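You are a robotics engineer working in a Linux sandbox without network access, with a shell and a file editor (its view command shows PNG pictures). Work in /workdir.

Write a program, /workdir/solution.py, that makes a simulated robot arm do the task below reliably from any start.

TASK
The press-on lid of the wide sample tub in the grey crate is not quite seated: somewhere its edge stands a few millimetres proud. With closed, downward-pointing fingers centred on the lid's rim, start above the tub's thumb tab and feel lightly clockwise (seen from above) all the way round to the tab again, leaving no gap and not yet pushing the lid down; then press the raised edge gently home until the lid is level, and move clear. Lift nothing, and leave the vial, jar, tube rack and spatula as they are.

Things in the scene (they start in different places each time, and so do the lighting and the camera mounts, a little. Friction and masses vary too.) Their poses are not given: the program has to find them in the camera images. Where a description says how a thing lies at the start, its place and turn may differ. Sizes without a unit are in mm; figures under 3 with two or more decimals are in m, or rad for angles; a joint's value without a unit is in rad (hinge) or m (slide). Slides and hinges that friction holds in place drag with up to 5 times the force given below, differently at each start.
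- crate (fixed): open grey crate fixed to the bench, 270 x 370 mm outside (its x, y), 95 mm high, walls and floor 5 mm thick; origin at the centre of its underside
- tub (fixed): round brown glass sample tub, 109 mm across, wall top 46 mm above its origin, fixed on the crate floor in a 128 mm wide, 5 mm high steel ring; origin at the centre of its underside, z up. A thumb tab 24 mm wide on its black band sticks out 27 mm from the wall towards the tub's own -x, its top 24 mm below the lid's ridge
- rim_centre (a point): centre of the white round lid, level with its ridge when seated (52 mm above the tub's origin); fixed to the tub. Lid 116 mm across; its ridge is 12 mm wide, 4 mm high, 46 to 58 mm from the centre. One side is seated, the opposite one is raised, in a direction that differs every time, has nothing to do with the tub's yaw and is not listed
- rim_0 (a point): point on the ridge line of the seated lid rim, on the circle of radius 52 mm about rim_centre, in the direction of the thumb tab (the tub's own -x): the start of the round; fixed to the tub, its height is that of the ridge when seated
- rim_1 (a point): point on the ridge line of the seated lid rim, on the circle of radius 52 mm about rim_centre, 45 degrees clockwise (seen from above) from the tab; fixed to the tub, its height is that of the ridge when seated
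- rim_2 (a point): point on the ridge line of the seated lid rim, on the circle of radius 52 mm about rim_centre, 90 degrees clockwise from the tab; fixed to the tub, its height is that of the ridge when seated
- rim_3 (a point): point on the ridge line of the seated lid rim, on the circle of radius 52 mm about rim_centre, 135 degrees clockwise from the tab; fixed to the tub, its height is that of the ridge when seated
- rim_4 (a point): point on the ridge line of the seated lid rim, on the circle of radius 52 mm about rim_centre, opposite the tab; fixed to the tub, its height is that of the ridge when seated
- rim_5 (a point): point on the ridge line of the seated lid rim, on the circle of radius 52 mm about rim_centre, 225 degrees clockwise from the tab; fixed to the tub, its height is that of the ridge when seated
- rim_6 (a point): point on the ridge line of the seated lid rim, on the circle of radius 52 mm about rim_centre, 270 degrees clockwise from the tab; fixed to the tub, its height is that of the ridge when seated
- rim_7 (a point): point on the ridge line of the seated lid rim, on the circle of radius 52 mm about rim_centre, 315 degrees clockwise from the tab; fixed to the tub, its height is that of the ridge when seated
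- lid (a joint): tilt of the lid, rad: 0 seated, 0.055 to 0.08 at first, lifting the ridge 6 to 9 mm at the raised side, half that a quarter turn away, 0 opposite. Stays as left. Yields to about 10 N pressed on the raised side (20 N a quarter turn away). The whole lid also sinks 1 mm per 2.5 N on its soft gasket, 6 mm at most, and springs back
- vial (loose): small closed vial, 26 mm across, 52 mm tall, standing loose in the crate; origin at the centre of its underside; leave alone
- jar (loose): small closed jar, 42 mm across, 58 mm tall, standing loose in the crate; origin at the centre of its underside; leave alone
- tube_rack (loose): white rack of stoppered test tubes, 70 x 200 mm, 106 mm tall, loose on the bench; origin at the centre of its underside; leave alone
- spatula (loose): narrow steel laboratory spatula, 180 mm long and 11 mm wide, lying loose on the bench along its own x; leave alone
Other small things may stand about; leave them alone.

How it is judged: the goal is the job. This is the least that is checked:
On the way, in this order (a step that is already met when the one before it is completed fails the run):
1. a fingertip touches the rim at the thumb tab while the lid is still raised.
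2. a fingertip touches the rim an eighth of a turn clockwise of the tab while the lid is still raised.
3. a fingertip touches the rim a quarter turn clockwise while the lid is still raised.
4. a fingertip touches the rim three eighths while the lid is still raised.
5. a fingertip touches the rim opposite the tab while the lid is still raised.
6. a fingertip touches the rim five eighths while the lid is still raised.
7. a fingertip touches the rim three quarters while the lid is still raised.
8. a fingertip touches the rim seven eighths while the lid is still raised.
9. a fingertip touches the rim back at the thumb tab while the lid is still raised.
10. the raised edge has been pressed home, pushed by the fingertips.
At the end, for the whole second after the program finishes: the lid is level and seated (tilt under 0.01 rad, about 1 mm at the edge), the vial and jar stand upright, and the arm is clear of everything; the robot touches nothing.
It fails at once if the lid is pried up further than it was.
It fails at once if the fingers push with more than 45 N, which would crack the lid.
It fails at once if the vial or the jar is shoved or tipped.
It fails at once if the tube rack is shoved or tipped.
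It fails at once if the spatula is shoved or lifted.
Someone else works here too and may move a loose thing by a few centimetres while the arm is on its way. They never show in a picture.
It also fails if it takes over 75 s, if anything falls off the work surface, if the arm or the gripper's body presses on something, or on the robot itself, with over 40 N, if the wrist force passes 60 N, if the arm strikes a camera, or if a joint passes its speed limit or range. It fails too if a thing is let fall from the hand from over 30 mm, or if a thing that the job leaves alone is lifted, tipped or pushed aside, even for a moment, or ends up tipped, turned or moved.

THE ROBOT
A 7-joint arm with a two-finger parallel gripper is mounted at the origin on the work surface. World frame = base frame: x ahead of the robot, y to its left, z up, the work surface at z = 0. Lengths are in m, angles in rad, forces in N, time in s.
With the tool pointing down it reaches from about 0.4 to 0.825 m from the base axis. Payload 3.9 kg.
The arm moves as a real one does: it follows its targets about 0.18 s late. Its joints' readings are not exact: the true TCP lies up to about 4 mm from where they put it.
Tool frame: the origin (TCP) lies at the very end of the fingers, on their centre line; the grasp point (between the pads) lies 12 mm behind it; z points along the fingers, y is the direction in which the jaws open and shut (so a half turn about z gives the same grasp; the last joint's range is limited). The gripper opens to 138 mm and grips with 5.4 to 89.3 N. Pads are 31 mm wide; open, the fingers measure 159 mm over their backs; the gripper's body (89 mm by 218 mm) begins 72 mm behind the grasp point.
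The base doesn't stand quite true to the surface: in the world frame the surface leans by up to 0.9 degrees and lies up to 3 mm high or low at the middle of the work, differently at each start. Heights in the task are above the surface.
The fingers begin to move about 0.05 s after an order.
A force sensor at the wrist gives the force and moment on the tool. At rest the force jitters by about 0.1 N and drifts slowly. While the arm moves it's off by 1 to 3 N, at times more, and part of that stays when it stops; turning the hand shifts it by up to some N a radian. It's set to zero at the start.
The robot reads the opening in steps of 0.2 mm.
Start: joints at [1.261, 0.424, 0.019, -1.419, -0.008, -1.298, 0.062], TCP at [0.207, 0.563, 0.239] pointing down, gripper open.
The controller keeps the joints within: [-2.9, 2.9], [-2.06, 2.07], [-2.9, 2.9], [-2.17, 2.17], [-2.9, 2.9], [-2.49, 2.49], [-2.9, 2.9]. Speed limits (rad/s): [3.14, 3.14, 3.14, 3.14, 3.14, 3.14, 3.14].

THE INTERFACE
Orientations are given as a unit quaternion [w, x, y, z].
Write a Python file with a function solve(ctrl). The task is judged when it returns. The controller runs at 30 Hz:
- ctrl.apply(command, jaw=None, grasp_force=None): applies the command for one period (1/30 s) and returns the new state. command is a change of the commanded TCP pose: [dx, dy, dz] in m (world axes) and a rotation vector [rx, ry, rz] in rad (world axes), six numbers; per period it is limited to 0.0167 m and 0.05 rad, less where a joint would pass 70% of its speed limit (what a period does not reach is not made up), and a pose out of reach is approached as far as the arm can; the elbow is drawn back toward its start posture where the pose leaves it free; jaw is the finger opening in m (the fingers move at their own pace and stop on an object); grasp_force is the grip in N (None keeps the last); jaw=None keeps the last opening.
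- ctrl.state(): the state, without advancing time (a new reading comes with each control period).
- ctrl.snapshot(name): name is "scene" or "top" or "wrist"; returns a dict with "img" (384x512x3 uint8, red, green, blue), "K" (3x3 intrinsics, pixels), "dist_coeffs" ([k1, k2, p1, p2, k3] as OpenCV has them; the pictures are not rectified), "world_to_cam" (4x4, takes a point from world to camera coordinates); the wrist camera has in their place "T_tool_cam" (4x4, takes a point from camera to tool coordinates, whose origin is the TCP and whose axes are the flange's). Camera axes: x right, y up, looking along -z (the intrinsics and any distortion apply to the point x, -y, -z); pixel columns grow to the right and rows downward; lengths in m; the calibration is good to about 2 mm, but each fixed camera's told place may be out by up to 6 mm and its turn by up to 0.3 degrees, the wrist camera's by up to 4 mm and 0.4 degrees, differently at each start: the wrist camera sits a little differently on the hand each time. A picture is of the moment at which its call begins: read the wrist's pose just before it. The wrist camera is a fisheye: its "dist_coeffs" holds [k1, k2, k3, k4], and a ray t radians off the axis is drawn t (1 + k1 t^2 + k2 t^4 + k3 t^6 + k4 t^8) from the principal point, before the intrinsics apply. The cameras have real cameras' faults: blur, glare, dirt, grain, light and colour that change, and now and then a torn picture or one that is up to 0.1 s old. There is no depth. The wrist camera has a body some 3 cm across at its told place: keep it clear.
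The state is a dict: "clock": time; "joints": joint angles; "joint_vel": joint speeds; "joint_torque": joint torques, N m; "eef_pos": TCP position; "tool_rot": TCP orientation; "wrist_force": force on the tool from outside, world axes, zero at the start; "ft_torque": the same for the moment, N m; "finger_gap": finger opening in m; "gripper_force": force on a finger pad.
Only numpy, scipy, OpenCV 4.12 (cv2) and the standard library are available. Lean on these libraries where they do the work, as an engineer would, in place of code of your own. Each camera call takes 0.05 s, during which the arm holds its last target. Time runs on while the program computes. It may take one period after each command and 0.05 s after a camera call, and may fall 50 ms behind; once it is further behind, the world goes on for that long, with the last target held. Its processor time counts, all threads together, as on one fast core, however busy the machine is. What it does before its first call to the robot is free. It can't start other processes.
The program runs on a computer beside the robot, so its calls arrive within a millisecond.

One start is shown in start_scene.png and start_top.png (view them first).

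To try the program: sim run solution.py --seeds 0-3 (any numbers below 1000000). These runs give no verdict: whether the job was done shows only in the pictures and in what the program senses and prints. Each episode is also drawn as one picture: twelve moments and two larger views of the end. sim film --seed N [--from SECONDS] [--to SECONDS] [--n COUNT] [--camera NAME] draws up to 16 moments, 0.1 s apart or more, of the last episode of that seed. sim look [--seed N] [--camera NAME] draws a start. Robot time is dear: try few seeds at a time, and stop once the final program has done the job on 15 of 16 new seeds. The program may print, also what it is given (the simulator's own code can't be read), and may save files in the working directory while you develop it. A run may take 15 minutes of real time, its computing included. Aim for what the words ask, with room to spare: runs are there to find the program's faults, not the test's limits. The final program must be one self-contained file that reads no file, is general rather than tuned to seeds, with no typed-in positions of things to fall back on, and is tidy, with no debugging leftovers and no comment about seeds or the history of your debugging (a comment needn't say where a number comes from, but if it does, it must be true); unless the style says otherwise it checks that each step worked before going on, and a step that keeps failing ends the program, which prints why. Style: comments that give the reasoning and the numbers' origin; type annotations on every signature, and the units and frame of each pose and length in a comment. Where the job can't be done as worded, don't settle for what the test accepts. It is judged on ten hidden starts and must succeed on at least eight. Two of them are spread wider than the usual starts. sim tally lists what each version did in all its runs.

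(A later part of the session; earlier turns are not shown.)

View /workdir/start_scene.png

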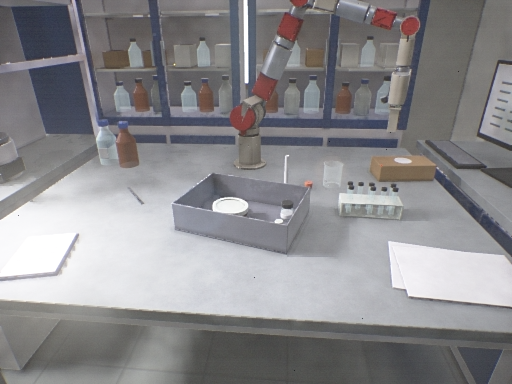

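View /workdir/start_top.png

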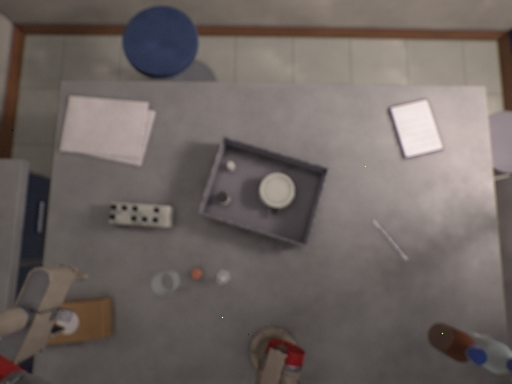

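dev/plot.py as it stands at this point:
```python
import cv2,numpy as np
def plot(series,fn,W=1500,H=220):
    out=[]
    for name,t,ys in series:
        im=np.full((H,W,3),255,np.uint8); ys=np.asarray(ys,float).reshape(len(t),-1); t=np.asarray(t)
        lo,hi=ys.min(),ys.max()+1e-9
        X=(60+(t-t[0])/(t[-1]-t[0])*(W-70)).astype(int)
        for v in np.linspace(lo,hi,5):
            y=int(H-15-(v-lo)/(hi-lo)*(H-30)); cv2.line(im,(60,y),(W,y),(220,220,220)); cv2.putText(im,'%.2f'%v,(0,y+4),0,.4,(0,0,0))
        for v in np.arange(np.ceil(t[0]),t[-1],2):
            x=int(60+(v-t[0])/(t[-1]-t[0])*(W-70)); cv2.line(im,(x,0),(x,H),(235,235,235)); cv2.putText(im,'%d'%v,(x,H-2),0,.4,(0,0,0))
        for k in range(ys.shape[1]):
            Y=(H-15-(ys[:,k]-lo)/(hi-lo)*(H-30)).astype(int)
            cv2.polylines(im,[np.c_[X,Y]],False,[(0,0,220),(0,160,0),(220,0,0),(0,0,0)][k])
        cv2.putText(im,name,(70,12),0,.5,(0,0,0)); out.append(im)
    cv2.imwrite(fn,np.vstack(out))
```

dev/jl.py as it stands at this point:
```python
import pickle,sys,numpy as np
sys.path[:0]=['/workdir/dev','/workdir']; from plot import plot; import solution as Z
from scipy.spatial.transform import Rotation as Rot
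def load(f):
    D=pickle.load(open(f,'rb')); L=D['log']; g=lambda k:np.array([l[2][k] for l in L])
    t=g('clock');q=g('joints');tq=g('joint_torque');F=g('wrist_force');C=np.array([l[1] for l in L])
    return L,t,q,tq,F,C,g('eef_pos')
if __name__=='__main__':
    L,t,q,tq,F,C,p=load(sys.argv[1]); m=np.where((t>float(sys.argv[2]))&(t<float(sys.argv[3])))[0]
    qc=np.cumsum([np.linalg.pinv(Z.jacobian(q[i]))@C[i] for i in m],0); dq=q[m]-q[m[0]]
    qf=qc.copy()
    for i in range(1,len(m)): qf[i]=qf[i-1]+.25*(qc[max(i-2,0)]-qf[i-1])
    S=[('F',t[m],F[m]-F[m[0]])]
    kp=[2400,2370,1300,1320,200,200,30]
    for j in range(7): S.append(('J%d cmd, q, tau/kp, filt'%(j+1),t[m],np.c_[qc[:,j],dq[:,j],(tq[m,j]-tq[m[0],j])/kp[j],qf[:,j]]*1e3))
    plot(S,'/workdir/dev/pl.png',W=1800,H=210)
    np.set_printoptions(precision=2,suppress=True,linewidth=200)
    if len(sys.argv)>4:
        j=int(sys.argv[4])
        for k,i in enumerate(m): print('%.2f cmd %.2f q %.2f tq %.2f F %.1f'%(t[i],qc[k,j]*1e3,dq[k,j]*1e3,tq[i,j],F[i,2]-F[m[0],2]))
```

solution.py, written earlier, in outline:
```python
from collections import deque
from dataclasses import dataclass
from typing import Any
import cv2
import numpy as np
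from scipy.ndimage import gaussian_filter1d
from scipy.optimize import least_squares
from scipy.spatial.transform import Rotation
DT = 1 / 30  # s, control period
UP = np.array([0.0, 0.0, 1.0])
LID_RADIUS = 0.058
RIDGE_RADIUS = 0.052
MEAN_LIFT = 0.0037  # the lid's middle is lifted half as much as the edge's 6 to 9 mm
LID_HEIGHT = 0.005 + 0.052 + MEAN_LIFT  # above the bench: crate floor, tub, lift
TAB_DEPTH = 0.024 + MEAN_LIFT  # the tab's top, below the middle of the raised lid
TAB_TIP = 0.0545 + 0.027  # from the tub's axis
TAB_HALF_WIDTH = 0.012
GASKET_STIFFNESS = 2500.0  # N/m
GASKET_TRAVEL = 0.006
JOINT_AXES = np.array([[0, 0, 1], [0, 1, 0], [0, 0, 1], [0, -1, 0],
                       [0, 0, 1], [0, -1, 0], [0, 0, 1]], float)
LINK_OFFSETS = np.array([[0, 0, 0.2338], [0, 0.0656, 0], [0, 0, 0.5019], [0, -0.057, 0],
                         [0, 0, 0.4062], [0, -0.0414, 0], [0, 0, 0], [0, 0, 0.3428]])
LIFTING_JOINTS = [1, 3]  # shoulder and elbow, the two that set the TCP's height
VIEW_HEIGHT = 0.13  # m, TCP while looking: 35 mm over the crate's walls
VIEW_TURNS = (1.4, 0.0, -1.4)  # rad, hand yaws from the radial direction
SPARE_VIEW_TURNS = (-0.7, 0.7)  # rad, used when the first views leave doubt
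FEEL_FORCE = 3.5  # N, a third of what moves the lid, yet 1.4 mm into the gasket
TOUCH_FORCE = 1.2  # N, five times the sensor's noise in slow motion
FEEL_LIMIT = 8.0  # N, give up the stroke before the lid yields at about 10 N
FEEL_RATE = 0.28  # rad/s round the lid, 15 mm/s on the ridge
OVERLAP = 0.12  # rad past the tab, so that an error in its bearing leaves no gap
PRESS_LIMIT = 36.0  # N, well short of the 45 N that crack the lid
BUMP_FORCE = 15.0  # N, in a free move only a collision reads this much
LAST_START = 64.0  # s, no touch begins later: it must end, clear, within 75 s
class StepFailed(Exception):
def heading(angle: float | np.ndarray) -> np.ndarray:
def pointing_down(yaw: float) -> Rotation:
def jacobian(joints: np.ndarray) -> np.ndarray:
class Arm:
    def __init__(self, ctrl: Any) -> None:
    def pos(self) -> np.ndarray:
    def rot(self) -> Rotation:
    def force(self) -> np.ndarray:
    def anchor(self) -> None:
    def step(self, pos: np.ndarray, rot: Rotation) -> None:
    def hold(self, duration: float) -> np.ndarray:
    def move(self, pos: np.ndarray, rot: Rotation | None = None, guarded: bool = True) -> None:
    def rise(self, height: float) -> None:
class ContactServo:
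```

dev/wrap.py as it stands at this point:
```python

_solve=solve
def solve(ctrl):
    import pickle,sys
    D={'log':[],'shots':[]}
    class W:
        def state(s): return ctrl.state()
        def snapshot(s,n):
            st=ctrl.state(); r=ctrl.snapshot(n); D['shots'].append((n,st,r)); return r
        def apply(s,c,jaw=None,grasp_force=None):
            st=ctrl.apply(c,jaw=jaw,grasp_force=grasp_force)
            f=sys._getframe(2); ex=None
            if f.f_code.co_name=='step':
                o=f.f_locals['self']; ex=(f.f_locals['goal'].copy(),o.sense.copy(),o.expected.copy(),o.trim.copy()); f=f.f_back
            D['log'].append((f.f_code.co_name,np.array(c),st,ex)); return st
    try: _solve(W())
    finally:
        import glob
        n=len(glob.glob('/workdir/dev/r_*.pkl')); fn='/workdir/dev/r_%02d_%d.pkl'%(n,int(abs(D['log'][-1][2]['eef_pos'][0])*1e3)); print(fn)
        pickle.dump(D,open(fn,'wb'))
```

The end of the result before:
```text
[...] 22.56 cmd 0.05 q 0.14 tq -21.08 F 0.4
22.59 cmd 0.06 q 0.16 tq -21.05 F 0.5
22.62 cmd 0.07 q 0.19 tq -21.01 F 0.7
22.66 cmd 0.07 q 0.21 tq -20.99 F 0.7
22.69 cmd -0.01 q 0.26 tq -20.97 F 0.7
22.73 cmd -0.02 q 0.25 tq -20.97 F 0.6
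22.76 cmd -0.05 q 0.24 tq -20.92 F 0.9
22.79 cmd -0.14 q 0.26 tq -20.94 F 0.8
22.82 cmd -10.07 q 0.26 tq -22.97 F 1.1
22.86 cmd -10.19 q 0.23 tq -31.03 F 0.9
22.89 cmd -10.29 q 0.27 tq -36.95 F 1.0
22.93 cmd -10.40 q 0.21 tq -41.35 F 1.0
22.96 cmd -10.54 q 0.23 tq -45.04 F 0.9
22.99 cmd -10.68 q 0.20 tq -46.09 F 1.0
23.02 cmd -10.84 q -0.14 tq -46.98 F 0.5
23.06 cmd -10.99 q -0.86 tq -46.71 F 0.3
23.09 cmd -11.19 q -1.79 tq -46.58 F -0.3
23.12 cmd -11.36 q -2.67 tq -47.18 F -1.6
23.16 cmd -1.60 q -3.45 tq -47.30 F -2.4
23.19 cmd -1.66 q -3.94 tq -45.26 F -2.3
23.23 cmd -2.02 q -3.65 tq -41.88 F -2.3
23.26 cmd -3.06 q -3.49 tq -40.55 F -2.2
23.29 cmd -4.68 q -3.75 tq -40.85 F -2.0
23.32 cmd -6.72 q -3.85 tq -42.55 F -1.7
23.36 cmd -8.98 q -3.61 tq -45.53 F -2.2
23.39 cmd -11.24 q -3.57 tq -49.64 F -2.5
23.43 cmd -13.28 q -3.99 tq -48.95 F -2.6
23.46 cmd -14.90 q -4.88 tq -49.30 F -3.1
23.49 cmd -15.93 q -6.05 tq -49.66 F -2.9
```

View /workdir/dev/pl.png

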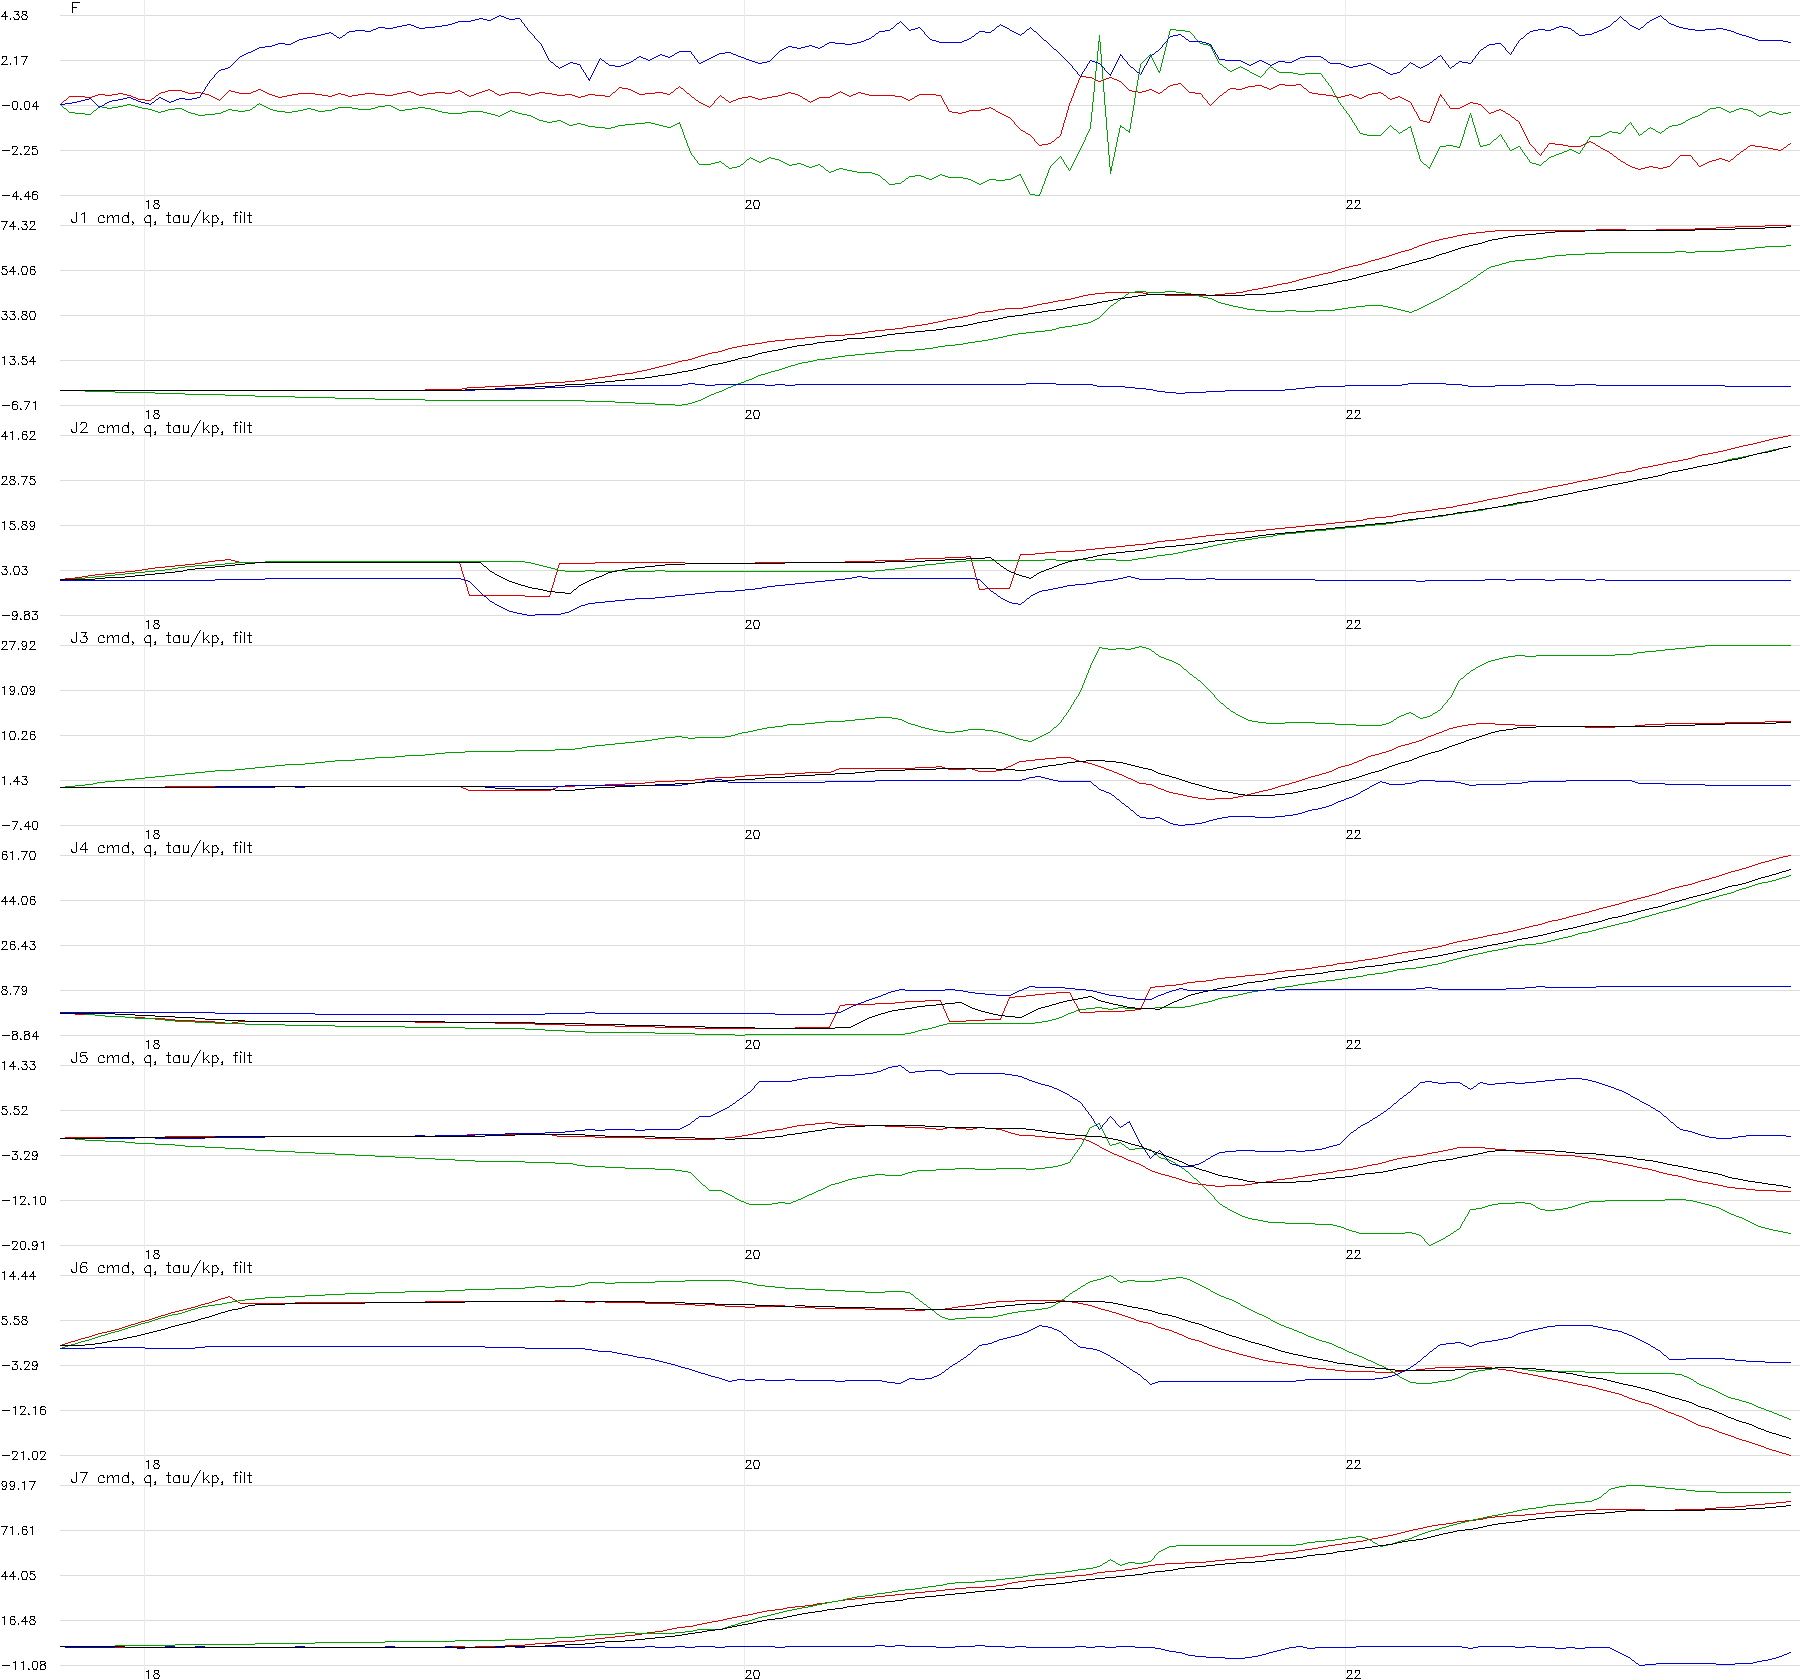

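```bash
cd /workdir; cat > dev/ident.py <<'E'
import pickle,sys,glob,numpy as np
sys.path[:0]=['/workdir/dev','/workdir']; from plot import plot; import solution as Z
from scipy.spatial.transform import Rotation as Rot
from scipy.optimize import least_squares
from scipy.signal import lfilter
np.set_printoptions(precision=3,suppress=True,linewidth=200)
def get(f):
    D=pickle.load(open(f,'rb')); L=D['log']; g=lambda k:np.array([l[2][k] for l in L])
    t=g('clock');q=g('joints');tq=g('joint_torque');F=g('wrist_force');p=g('eef_pos');R=Rot.from_quat(np.roll(g('tool_rot'),-1,1))
    tag=np.array([l[0] for l in L])
    if 'p1_' in f:
        c=np.array([l[1] for l in L]); Rc=Rot.identity(len(L)); i0=np.where(tag=='air')[0][0]; ref=np.where(tag=='air')[0][100:200]
    else:
        C=np.array([l[1] for l in L]); c=np.cumsum(C[:,:3],0); r=[Rot.identity()]
        for x in C: r.append(Rot.from_rotvec(x[3:])*r[-1])
        Rc=Rot.concatenate(r[1:]); ref=np.where(tag=='touch_down')[0]; i0=ref[0]-10; ref=ref[ref<ref[0]+70][-25:-10]
    s=slice(i0,None); ref=ref-i0
    t,q,tq,F,p,R,c,Rc,tag=t[s],q[s],tq[s],F[s],p[s],R[s],c[s],Rc[s],tag[s]
    xc=np.c_[c-c[0],(Rc*Rc[0].inv()).as_rotvec()]; x=np.c_[p-p[0],(R*R[0].inv()).as_rotvec()]
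    Ji=np.array([np.linalg.pinv(Z.jacobian(a)) for a in q])
    return dict(t=t,q=q,tq=tq,F=F-F[:10].mean(0),xc=xc,x=x,Ji=Ji,ref=ref,tag=tag,v=g('joint_vel')[s])
def err(d,a=.25):
    xf=lfilter([0,0,a],[1,a-1],d['xc'],axis=0); e=xf-d['x']; e-=np.median(e[d['ref']],0)
    return np.einsum('nij,nj->ni',d['Ji'],e)
if __name__=='__main__':
    S=[]
    for f,t0,t1 in (('dev/r_00_598.pkl',13.3,24),('dev/r_01_663.pkl',17.7,34)):
        d=get(f); e=err(d); m=(d['t']>t0)&(d['t']<t1); t=d['t'][m]
        S.append(('|F|,Fz',t,np.c_[np.linalg.norm(d['F'][m],axis=1),d['F'][m,2]]))
        for j,kp in ((1,2370),(3,1320)):
            qc=np.cumsum(np.einsum('nj,nj->n',d['Ji'][:,j],np.diff(d['xc'],axis=0,prepend=0*d['xc'][:1])))
            resp=np.diff([0,.05,.40,.65,.77,.87,.92,.96,.98,1.]); pd=lfilter(resp,1,qc)-lfilter([0,0,.25],[1,-.75],qc)
            I=d['tq'][:,j]/kp-e[:,j]-pd+.06*np.gradient(d['q'][:,j])*30
            S.append(('J%d e, I, 4*int e'%(j+1),t,np.c_[e[m,j],I[m]-I[m][0],np.cumsum(e[m,j])*4/30]*1e3))
    plot(S,'dev/pl.png',W=1800,H=270)
E
python3 dev/ident.py
```

View /workdir/dev/pl.png

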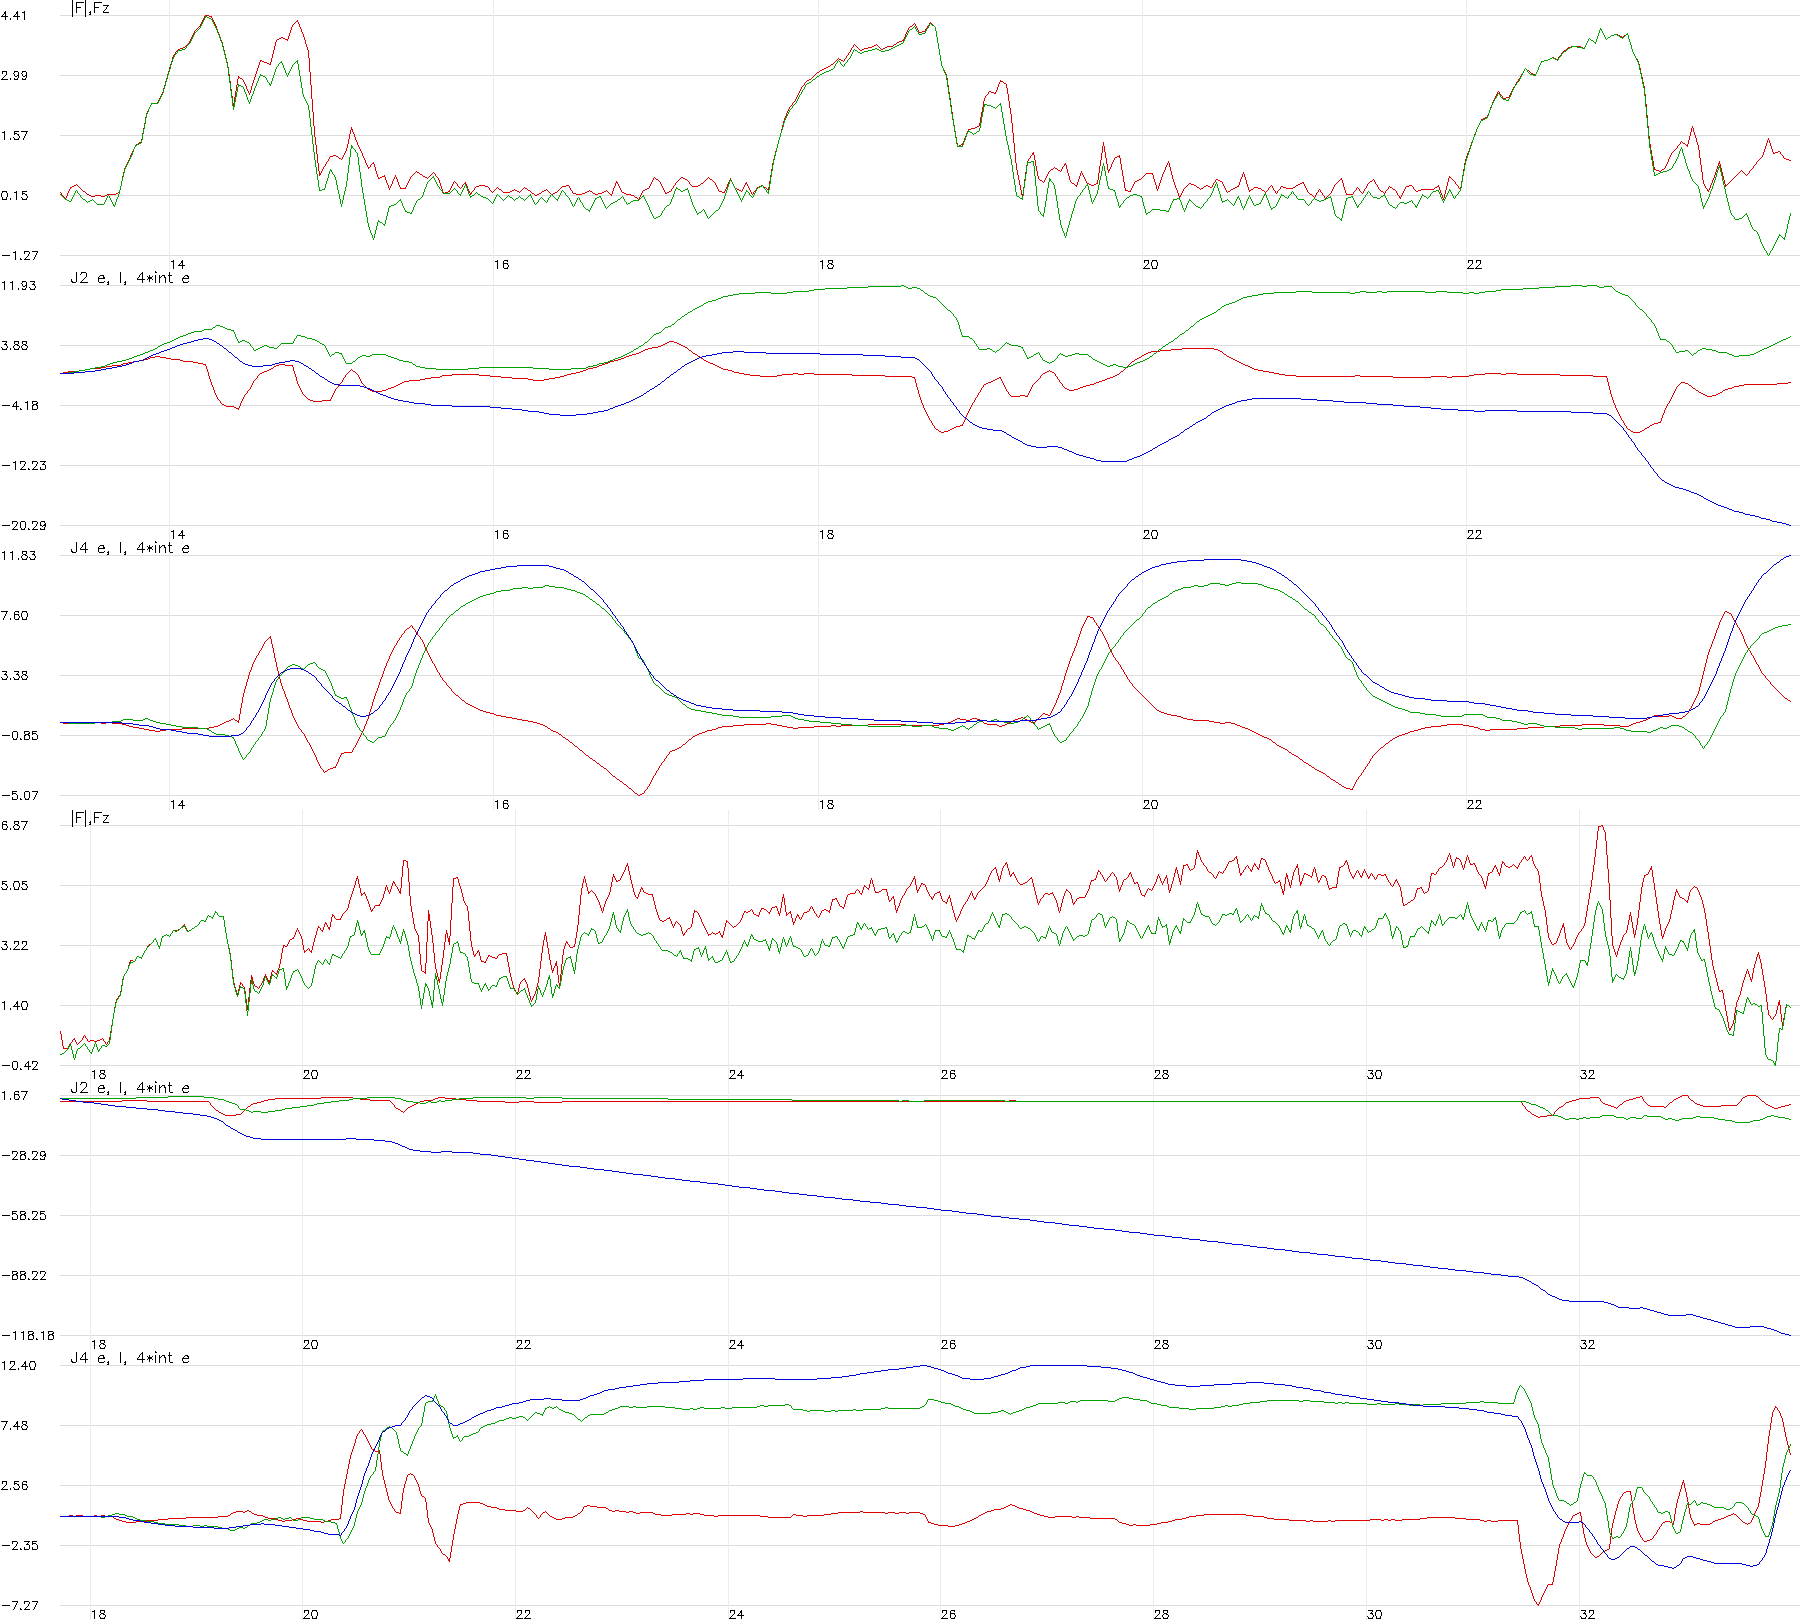

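```bash
cd /workdir; cat > dev/probe2.py <<'E'
E
python3 - <<'E'
src=open('/workdir/solution.py').read()
src+='''
def solve(ctrl):
    arm=Arm(ctrl)
    centre,tab=locate_tub(arm); arm.jaw=0.
    arm.move(np.r_[centre[:2],VIEW_HEIGHT])
    touch_down(arm,centre-.004*UP,.016)
    def kick(j,amp,n):
        col=jacobian(arm.state["joints"])[:,j]*amp; p,R=arm.target_pos,arm.target_rot
        for i in range(n): arm.step(p+col[:3],Rotation.from_rotvec(col[3:])*R)
        for i in range(14): arm.step(p,R)
    def creep(F):
        for i in range(90):
            if arm.force[2]>F: break
            arm.step(arm.target_pos-.0015*DT*UP,arm.target_rot)
        arm.hold(.5)
    arm.step(arm.target_pos+.0006*UP,arm.target_rot)
    for F in (2.3,3.2,3.8,4.3,4.8,5.4,6.,7.):
        creep(F)
        kick(1,-.002,14); kick(1,.002,14)
    arm.rise(.15)
'''+open('/workdir/dev/wrap.py').read()
open('/workdir/dev/probe2.py','w').write(src)
E
sim run dev/probe2.py --seeds 1; python3 dev/jl.py dev/r_02*.pkl 13 60
```

View /workdir/dev/pl.png

```text
seed 1: ran (34.43 s, 0.13 s of it while the program computed)
  peaks (forces smoothed over 0.04 s; joint_speed as a share of its limit): {'wrist_N': 14.45, 'joint_speed': 0.41}
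  printed:
    3 views agree on the centre to 0.5 mm; the tab, at 193 deg, scores 5.5 times the next best
    /workdir/dev/r_02_605.pkl
seed 1 drawn, picture: /workdir/pics/film_6_1.png
1 run
```

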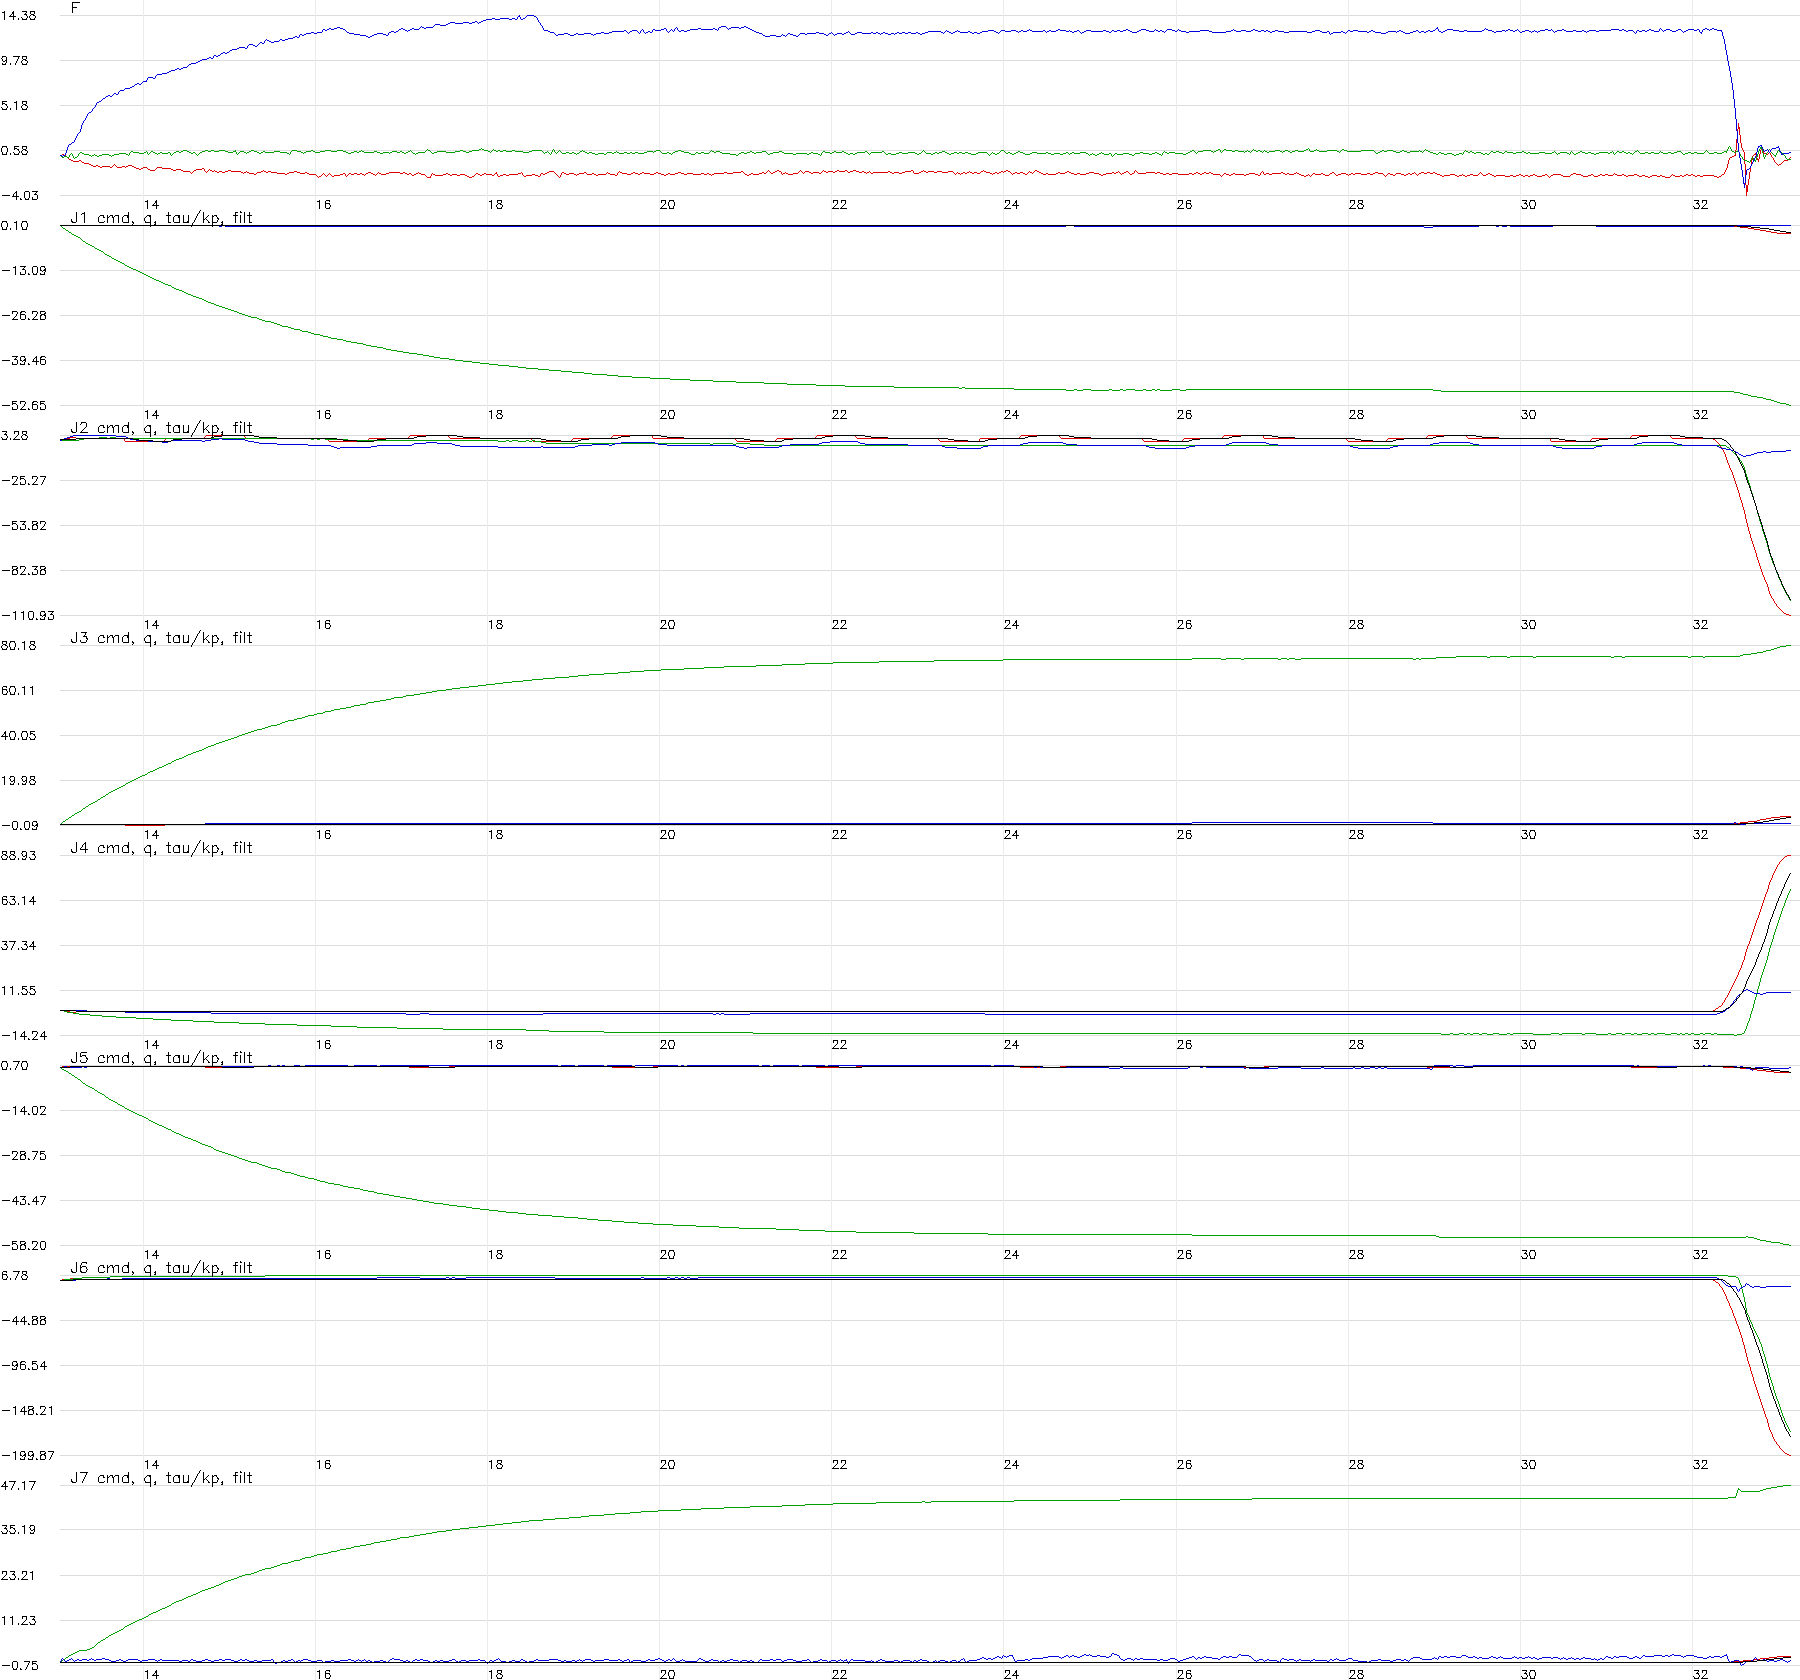

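```bash
cd /workdir; python3 - <<'E'
import sys; sys.path.insert(0,'dev')
from ident import *
S=[]
for f,t0,t1 in (('dev/p1_594_-87.pkl',36.8,38.6),('dev/p1_654_-143.pkl',38.6,40.4)):
    d=get(f); e=err(d); m=(d['t']>t0)&(d['t']<t1); t=d['t'][m]; e-=e[m][:10].mean(0)
    tq=d['tq']-d['tq'][m][:10].mean(0)
    for i in np.where(m)[0][12:48]: print('%.2f F %.1f %.1f'%(d['t'][i],d['F'][i,2],np.linalg.norm(d['F'][i])),'e',e[i,[1,3,5]]*1e3,'I',(tq[i,[1,3,5]]/[2370,1320,200]-e[i,[1,3,5]])*1e3)
for f in ['dev/p1_654_-143.pkl']+sorted(glob.glob('dev/r_0[12]*')):
    L=pickle.load(open(f,'rb'))['log']; q=np.array([l[2]['joints'] for l in L]); t=[l[2]['clock'] for l in L]
    S.append(('q3 q5 q7/5',t,q[:,[2,4,6]]*[1,1,.2]))
plot(S,'dev/pl.png')
E
```

View /workdir/dev/pl.png

```text
37.23 F -0.0 0.2 e [ 0.089  0.071 -0.036] I [-0.1   -0.086  0.096]
37.27 F -0.2 0.4 e [0.068 0.094 0.002] I [-0.08  -0.117  0.027]
37.30 F 0.0 0.1 e [ 0.07   0.061 -0.022] I [-0.086 -0.074  0.005]
37.33 F -0.0 0.1 e [ 0.064  0.066 -0.026] I [-0.078 -0.083  0.089]
37.37 F 0.3 0.3 e [ 0.044  0.106 -0.023] I [-0.062 -0.125  0.043]
37.40 F 0.8 0.8 e [ 0.121 -0.014  0.089] I [-0.05  -0.108  0.08 ]
37.43 F 1.3 1.3 e [ 0.243 -0.074  0.228] I [-0.035 -0.068  0.14 ]
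37.47 F 1.4 1.5 e [ 0.273 -0.118  0.31 ] I [-0.046 -0.078  0.103]
37.50 F 1.4 1.4 e [ 0.31  -0.149  0.454] I [-0.065 -0.063 -0.044]
37.53 F 1.5 1.6 e [ 0.37  -0.206  0.561] I [-0.065 -0.069 -0.18 ]
37.57 F 2.1 2.2 e [ 0.403 -0.29   0.713] I [-0.026 -0.044 -0.256]
37.60 F 2.3 2.3 e [ 0.466 -0.336  0.841] I [-0.04  -0.049 -0.35 ]
37.63 F 2.5 2.5 e [ 0.502 -0.36   0.926] I [-0.026 -0.087 -0.56 ]
37.67 F 2.8 2.9 e [ 0.533 -0.436  1.046] I [-0.002 -0.08  -0.602]
37.70 F 2.8 2.9 e [ 0.547 -0.473  1.165] I [ 0.047 -0.097 -0.699]
37.73 F 3.4 3.4 e [ 0.59  -0.511  1.235] I [ 0.064 -0.123 -0.892]
37.77 F 3.7 3.7 e [ 0.637 -0.554  1.308] I [ 0.085 -0.143 -0.901]
37.80 F 4.0 4.0 e [ 0.664 -0.579  1.335] I [ 0.126 -0.182 -0.92 ]
37.83 F 4.5 4.6 e [ 0.673 -0.584  1.358] I [ 0.181 -0.246 -0.933]
37.87 F 4.6 4.6 e [ 0.699 -0.638  1.442] I [ 0.213 -0.272 -1.055]
37.90 F 5.3 5.3 e [ 0.743 -0.655  1.499] I [ 0.246 -0.319 -1.136]
37.93 F 5.2 5.3 e [ 0.736 -0.692  1.564] I [ 0.313 -0.344 -1.089]
37.97 F 5.8 5.9 e [ 0.742 -0.729  1.642] I [ 0.334 -0.359 -1.25 ]
38.00 F 6.1 6.1 e [ 0.76  -0.763  1.737] I [ 0.346 -0.365 -1.332]
38.03 F 6.3 6.4 e [ 0.801 -0.833  1.829] I [ 0.365 -0.332 -1.451]
38.07 F 6.3 6.3 e [ 0.823 -0.889  1.924] I [ 0.37  -0.302 -1.462]
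38.10 F 6.3 6.3 e [ 0.866 -0.892  2.003] I [ 0.335 -0.313 -1.569]
38.13 F 6.3 6.4 e [ 0.874 -0.937  2.088] I [ 0.343 -0.272 -1.704]
38.17 F 6.2 6.2 e [ 0.859 -0.94   2.122] I [ 0.372 -0.287 -1.683]
38.20 F 6.3 6.3 e [ 0.9   -0.979  2.117] I [ 0.323 -0.25  -1.747]
38.23 F 6.5 6.5 e [ 0.905 -0.985  2.117] I [ 0.33  -0.242 -1.682]
38.27 F 6.2 6.3 e [ 0.955 -0.923  2.099] I [ 0.275 -0.317 -1.728]
38.30 F 6.3 6.4 e [ 0.966 -0.939  2.138] I [ 0.271 -0.292 -1.69 ]
38.33 F 6.3 6.4 e [ 0.962 -0.901  2.107] I [ 0.279 -0.336 -1.654]
38.37 F 6.3 6.4 e [ 0.969 -0.933  2.097] I [ 0.268 -0.318 -1.666]
38.40 F 6.2 6.3 e [ 1.024 -0.894  2.132] I [ 0.223 -0.361 -1.681]
39.03 F 0.5 0.5 e [ 0.001  0.009 -0.001] I [-0.008 -0.02  -0.034]
39.07 F 0.3 0.5 e [ 0.005 -0.039 -0.003] I [-0.015  0.019 -0.048]
39.10 F 0.0 0.5 e [ 0.02   0.001 -0.01 ] I [-0.029 -0.004 -0.078]
39.13 F 0.2 0.5 e [-0.028 -0.017 -0.023] I [ 0.022 -0.006  0.02 ]
39.17 F 0.8 0.8 e [ 0.001 -0.042  0.074] I [-0.004 -0.015  0.03 ]
39.20 F 0.9 1.0 e [ 0.091 -0.133  0.207] I [ 0.055 -0.007  0.249]
39.23 F 0.9 1.0 e [ 0.198 -0.192  0.338] I [0.052 0.025 0.202]
39.27 F 1.2 1.5 e [ 0.234 -0.227  0.454] I [0.019 0.042 0.292]
39.30 F 1.4 1.6 e [ 0.251 -0.247  0.493] I [0.028 0.033 0.285]
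39.33 F 2.0 2.0 e [ 0.32  -0.276  0.582] I [0.028 0.029 0.46 ]
39.37 F 2.2 2.3 e [ 0.411 -0.347  0.589] I [0.009 0.066 0.613]
39.40 F 2.7 2.8 e [ 0.431 -0.338  0.689] I [0.043 0.024 0.696]
39.43 F 2.8 3.0 e [ 0.466 -0.349  0.748] I [ 0.06  -0.004  0.832]
39.47 F 3.1 3.4 e [ 0.482 -0.38   0.702] I [ 0.104 -0.008  0.928]
39.50 F 3.3 3.7 e [ 0.513 -0.406  0.747] I [ 0.147 -0.037  1.156]
39.53 F 3.5 3.9 e [ 0.556 -0.426  0.768] I [ 0.163 -0.043  1.281]
39.57 F 3.8 4.0 e [ 0.575 -0.423  0.799] I [ 0.198 -0.087  1.378]
39.60 F 4.1 4.3 e [ 0.644 -0.443  0.853] I [ 0.2   -0.109  1.556]
39.63 F 4.7 4.9 e [ 0.657 -0.459  0.921] I [ 0.259 -0.145  1.716]
39.67 F 5.0 5.3 e [ 0.672 -0.476  0.922] I [ 0.305 -0.169  1.91 ]
39.70 F 5.2 5.5 e [ 0.686 -0.46   0.918] I [ 0.364 -0.227  2.104]
39.73 F 5.6 6.0 e [ 0.677 -0.512  0.99 ] I [ 0.443 -0.224  2.233]
39.77 F 5.8 6.1 e [ 0.748 -0.497  0.995] I [ 0.432 -0.279  2.439]
39.80 F 6.2 6.5 e [ 0.773 -0.544  1.097] I [ 0.432 -0.256  2.326]
39.83 F 6.1 6.4 e [ 0.797 -0.586  1.168] I [ 0.45  -0.247  2.451]
39.87 F 6.6 6.9 e [ 0.8   -0.622  1.232] I [ 0.497 -0.246  2.537]
39.90 F 6.7 7.0 e [ 0.84  -0.621  1.313] I [ 0.493 -0.26   2.474]
39.93 F 6.6 6.9 e [ 0.889 -0.662  1.355] I [ 0.451 -0.226  2.502]
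39.97 F 6.9 7.2 e [ 0.887 -0.661  1.355] I [ 0.461 -0.218  2.548]
40.00 F 6.9 7.1 e [ 0.915 -0.648  1.358] I [ 0.452 -0.239  2.598]
40.03 F 7.0 7.3 e [ 0.93  -0.675  1.387] I [ 0.441 -0.212  2.544]
40.07 F 7.0 7.3 e [ 0.933 -0.629  1.391] I [ 0.433 -0.254  2.563]
40.10 F 7.0 7.3 e [ 0.968 -0.644  1.412] I [ 0.406 -0.245  2.602]
40.13 F 6.8 7.2 e [ 0.963 -0.697  1.415] I [ 0.414 -0.197  2.628]
40.17 F 7.0 7.3 e [ 0.943 -0.701  1.44 ] I [ 0.432 -0.197  2.503]
40.20 F 6.8 7.1 e [ 0.975 -0.67   1.456] I [ 0.403 -0.228  2.571]
```

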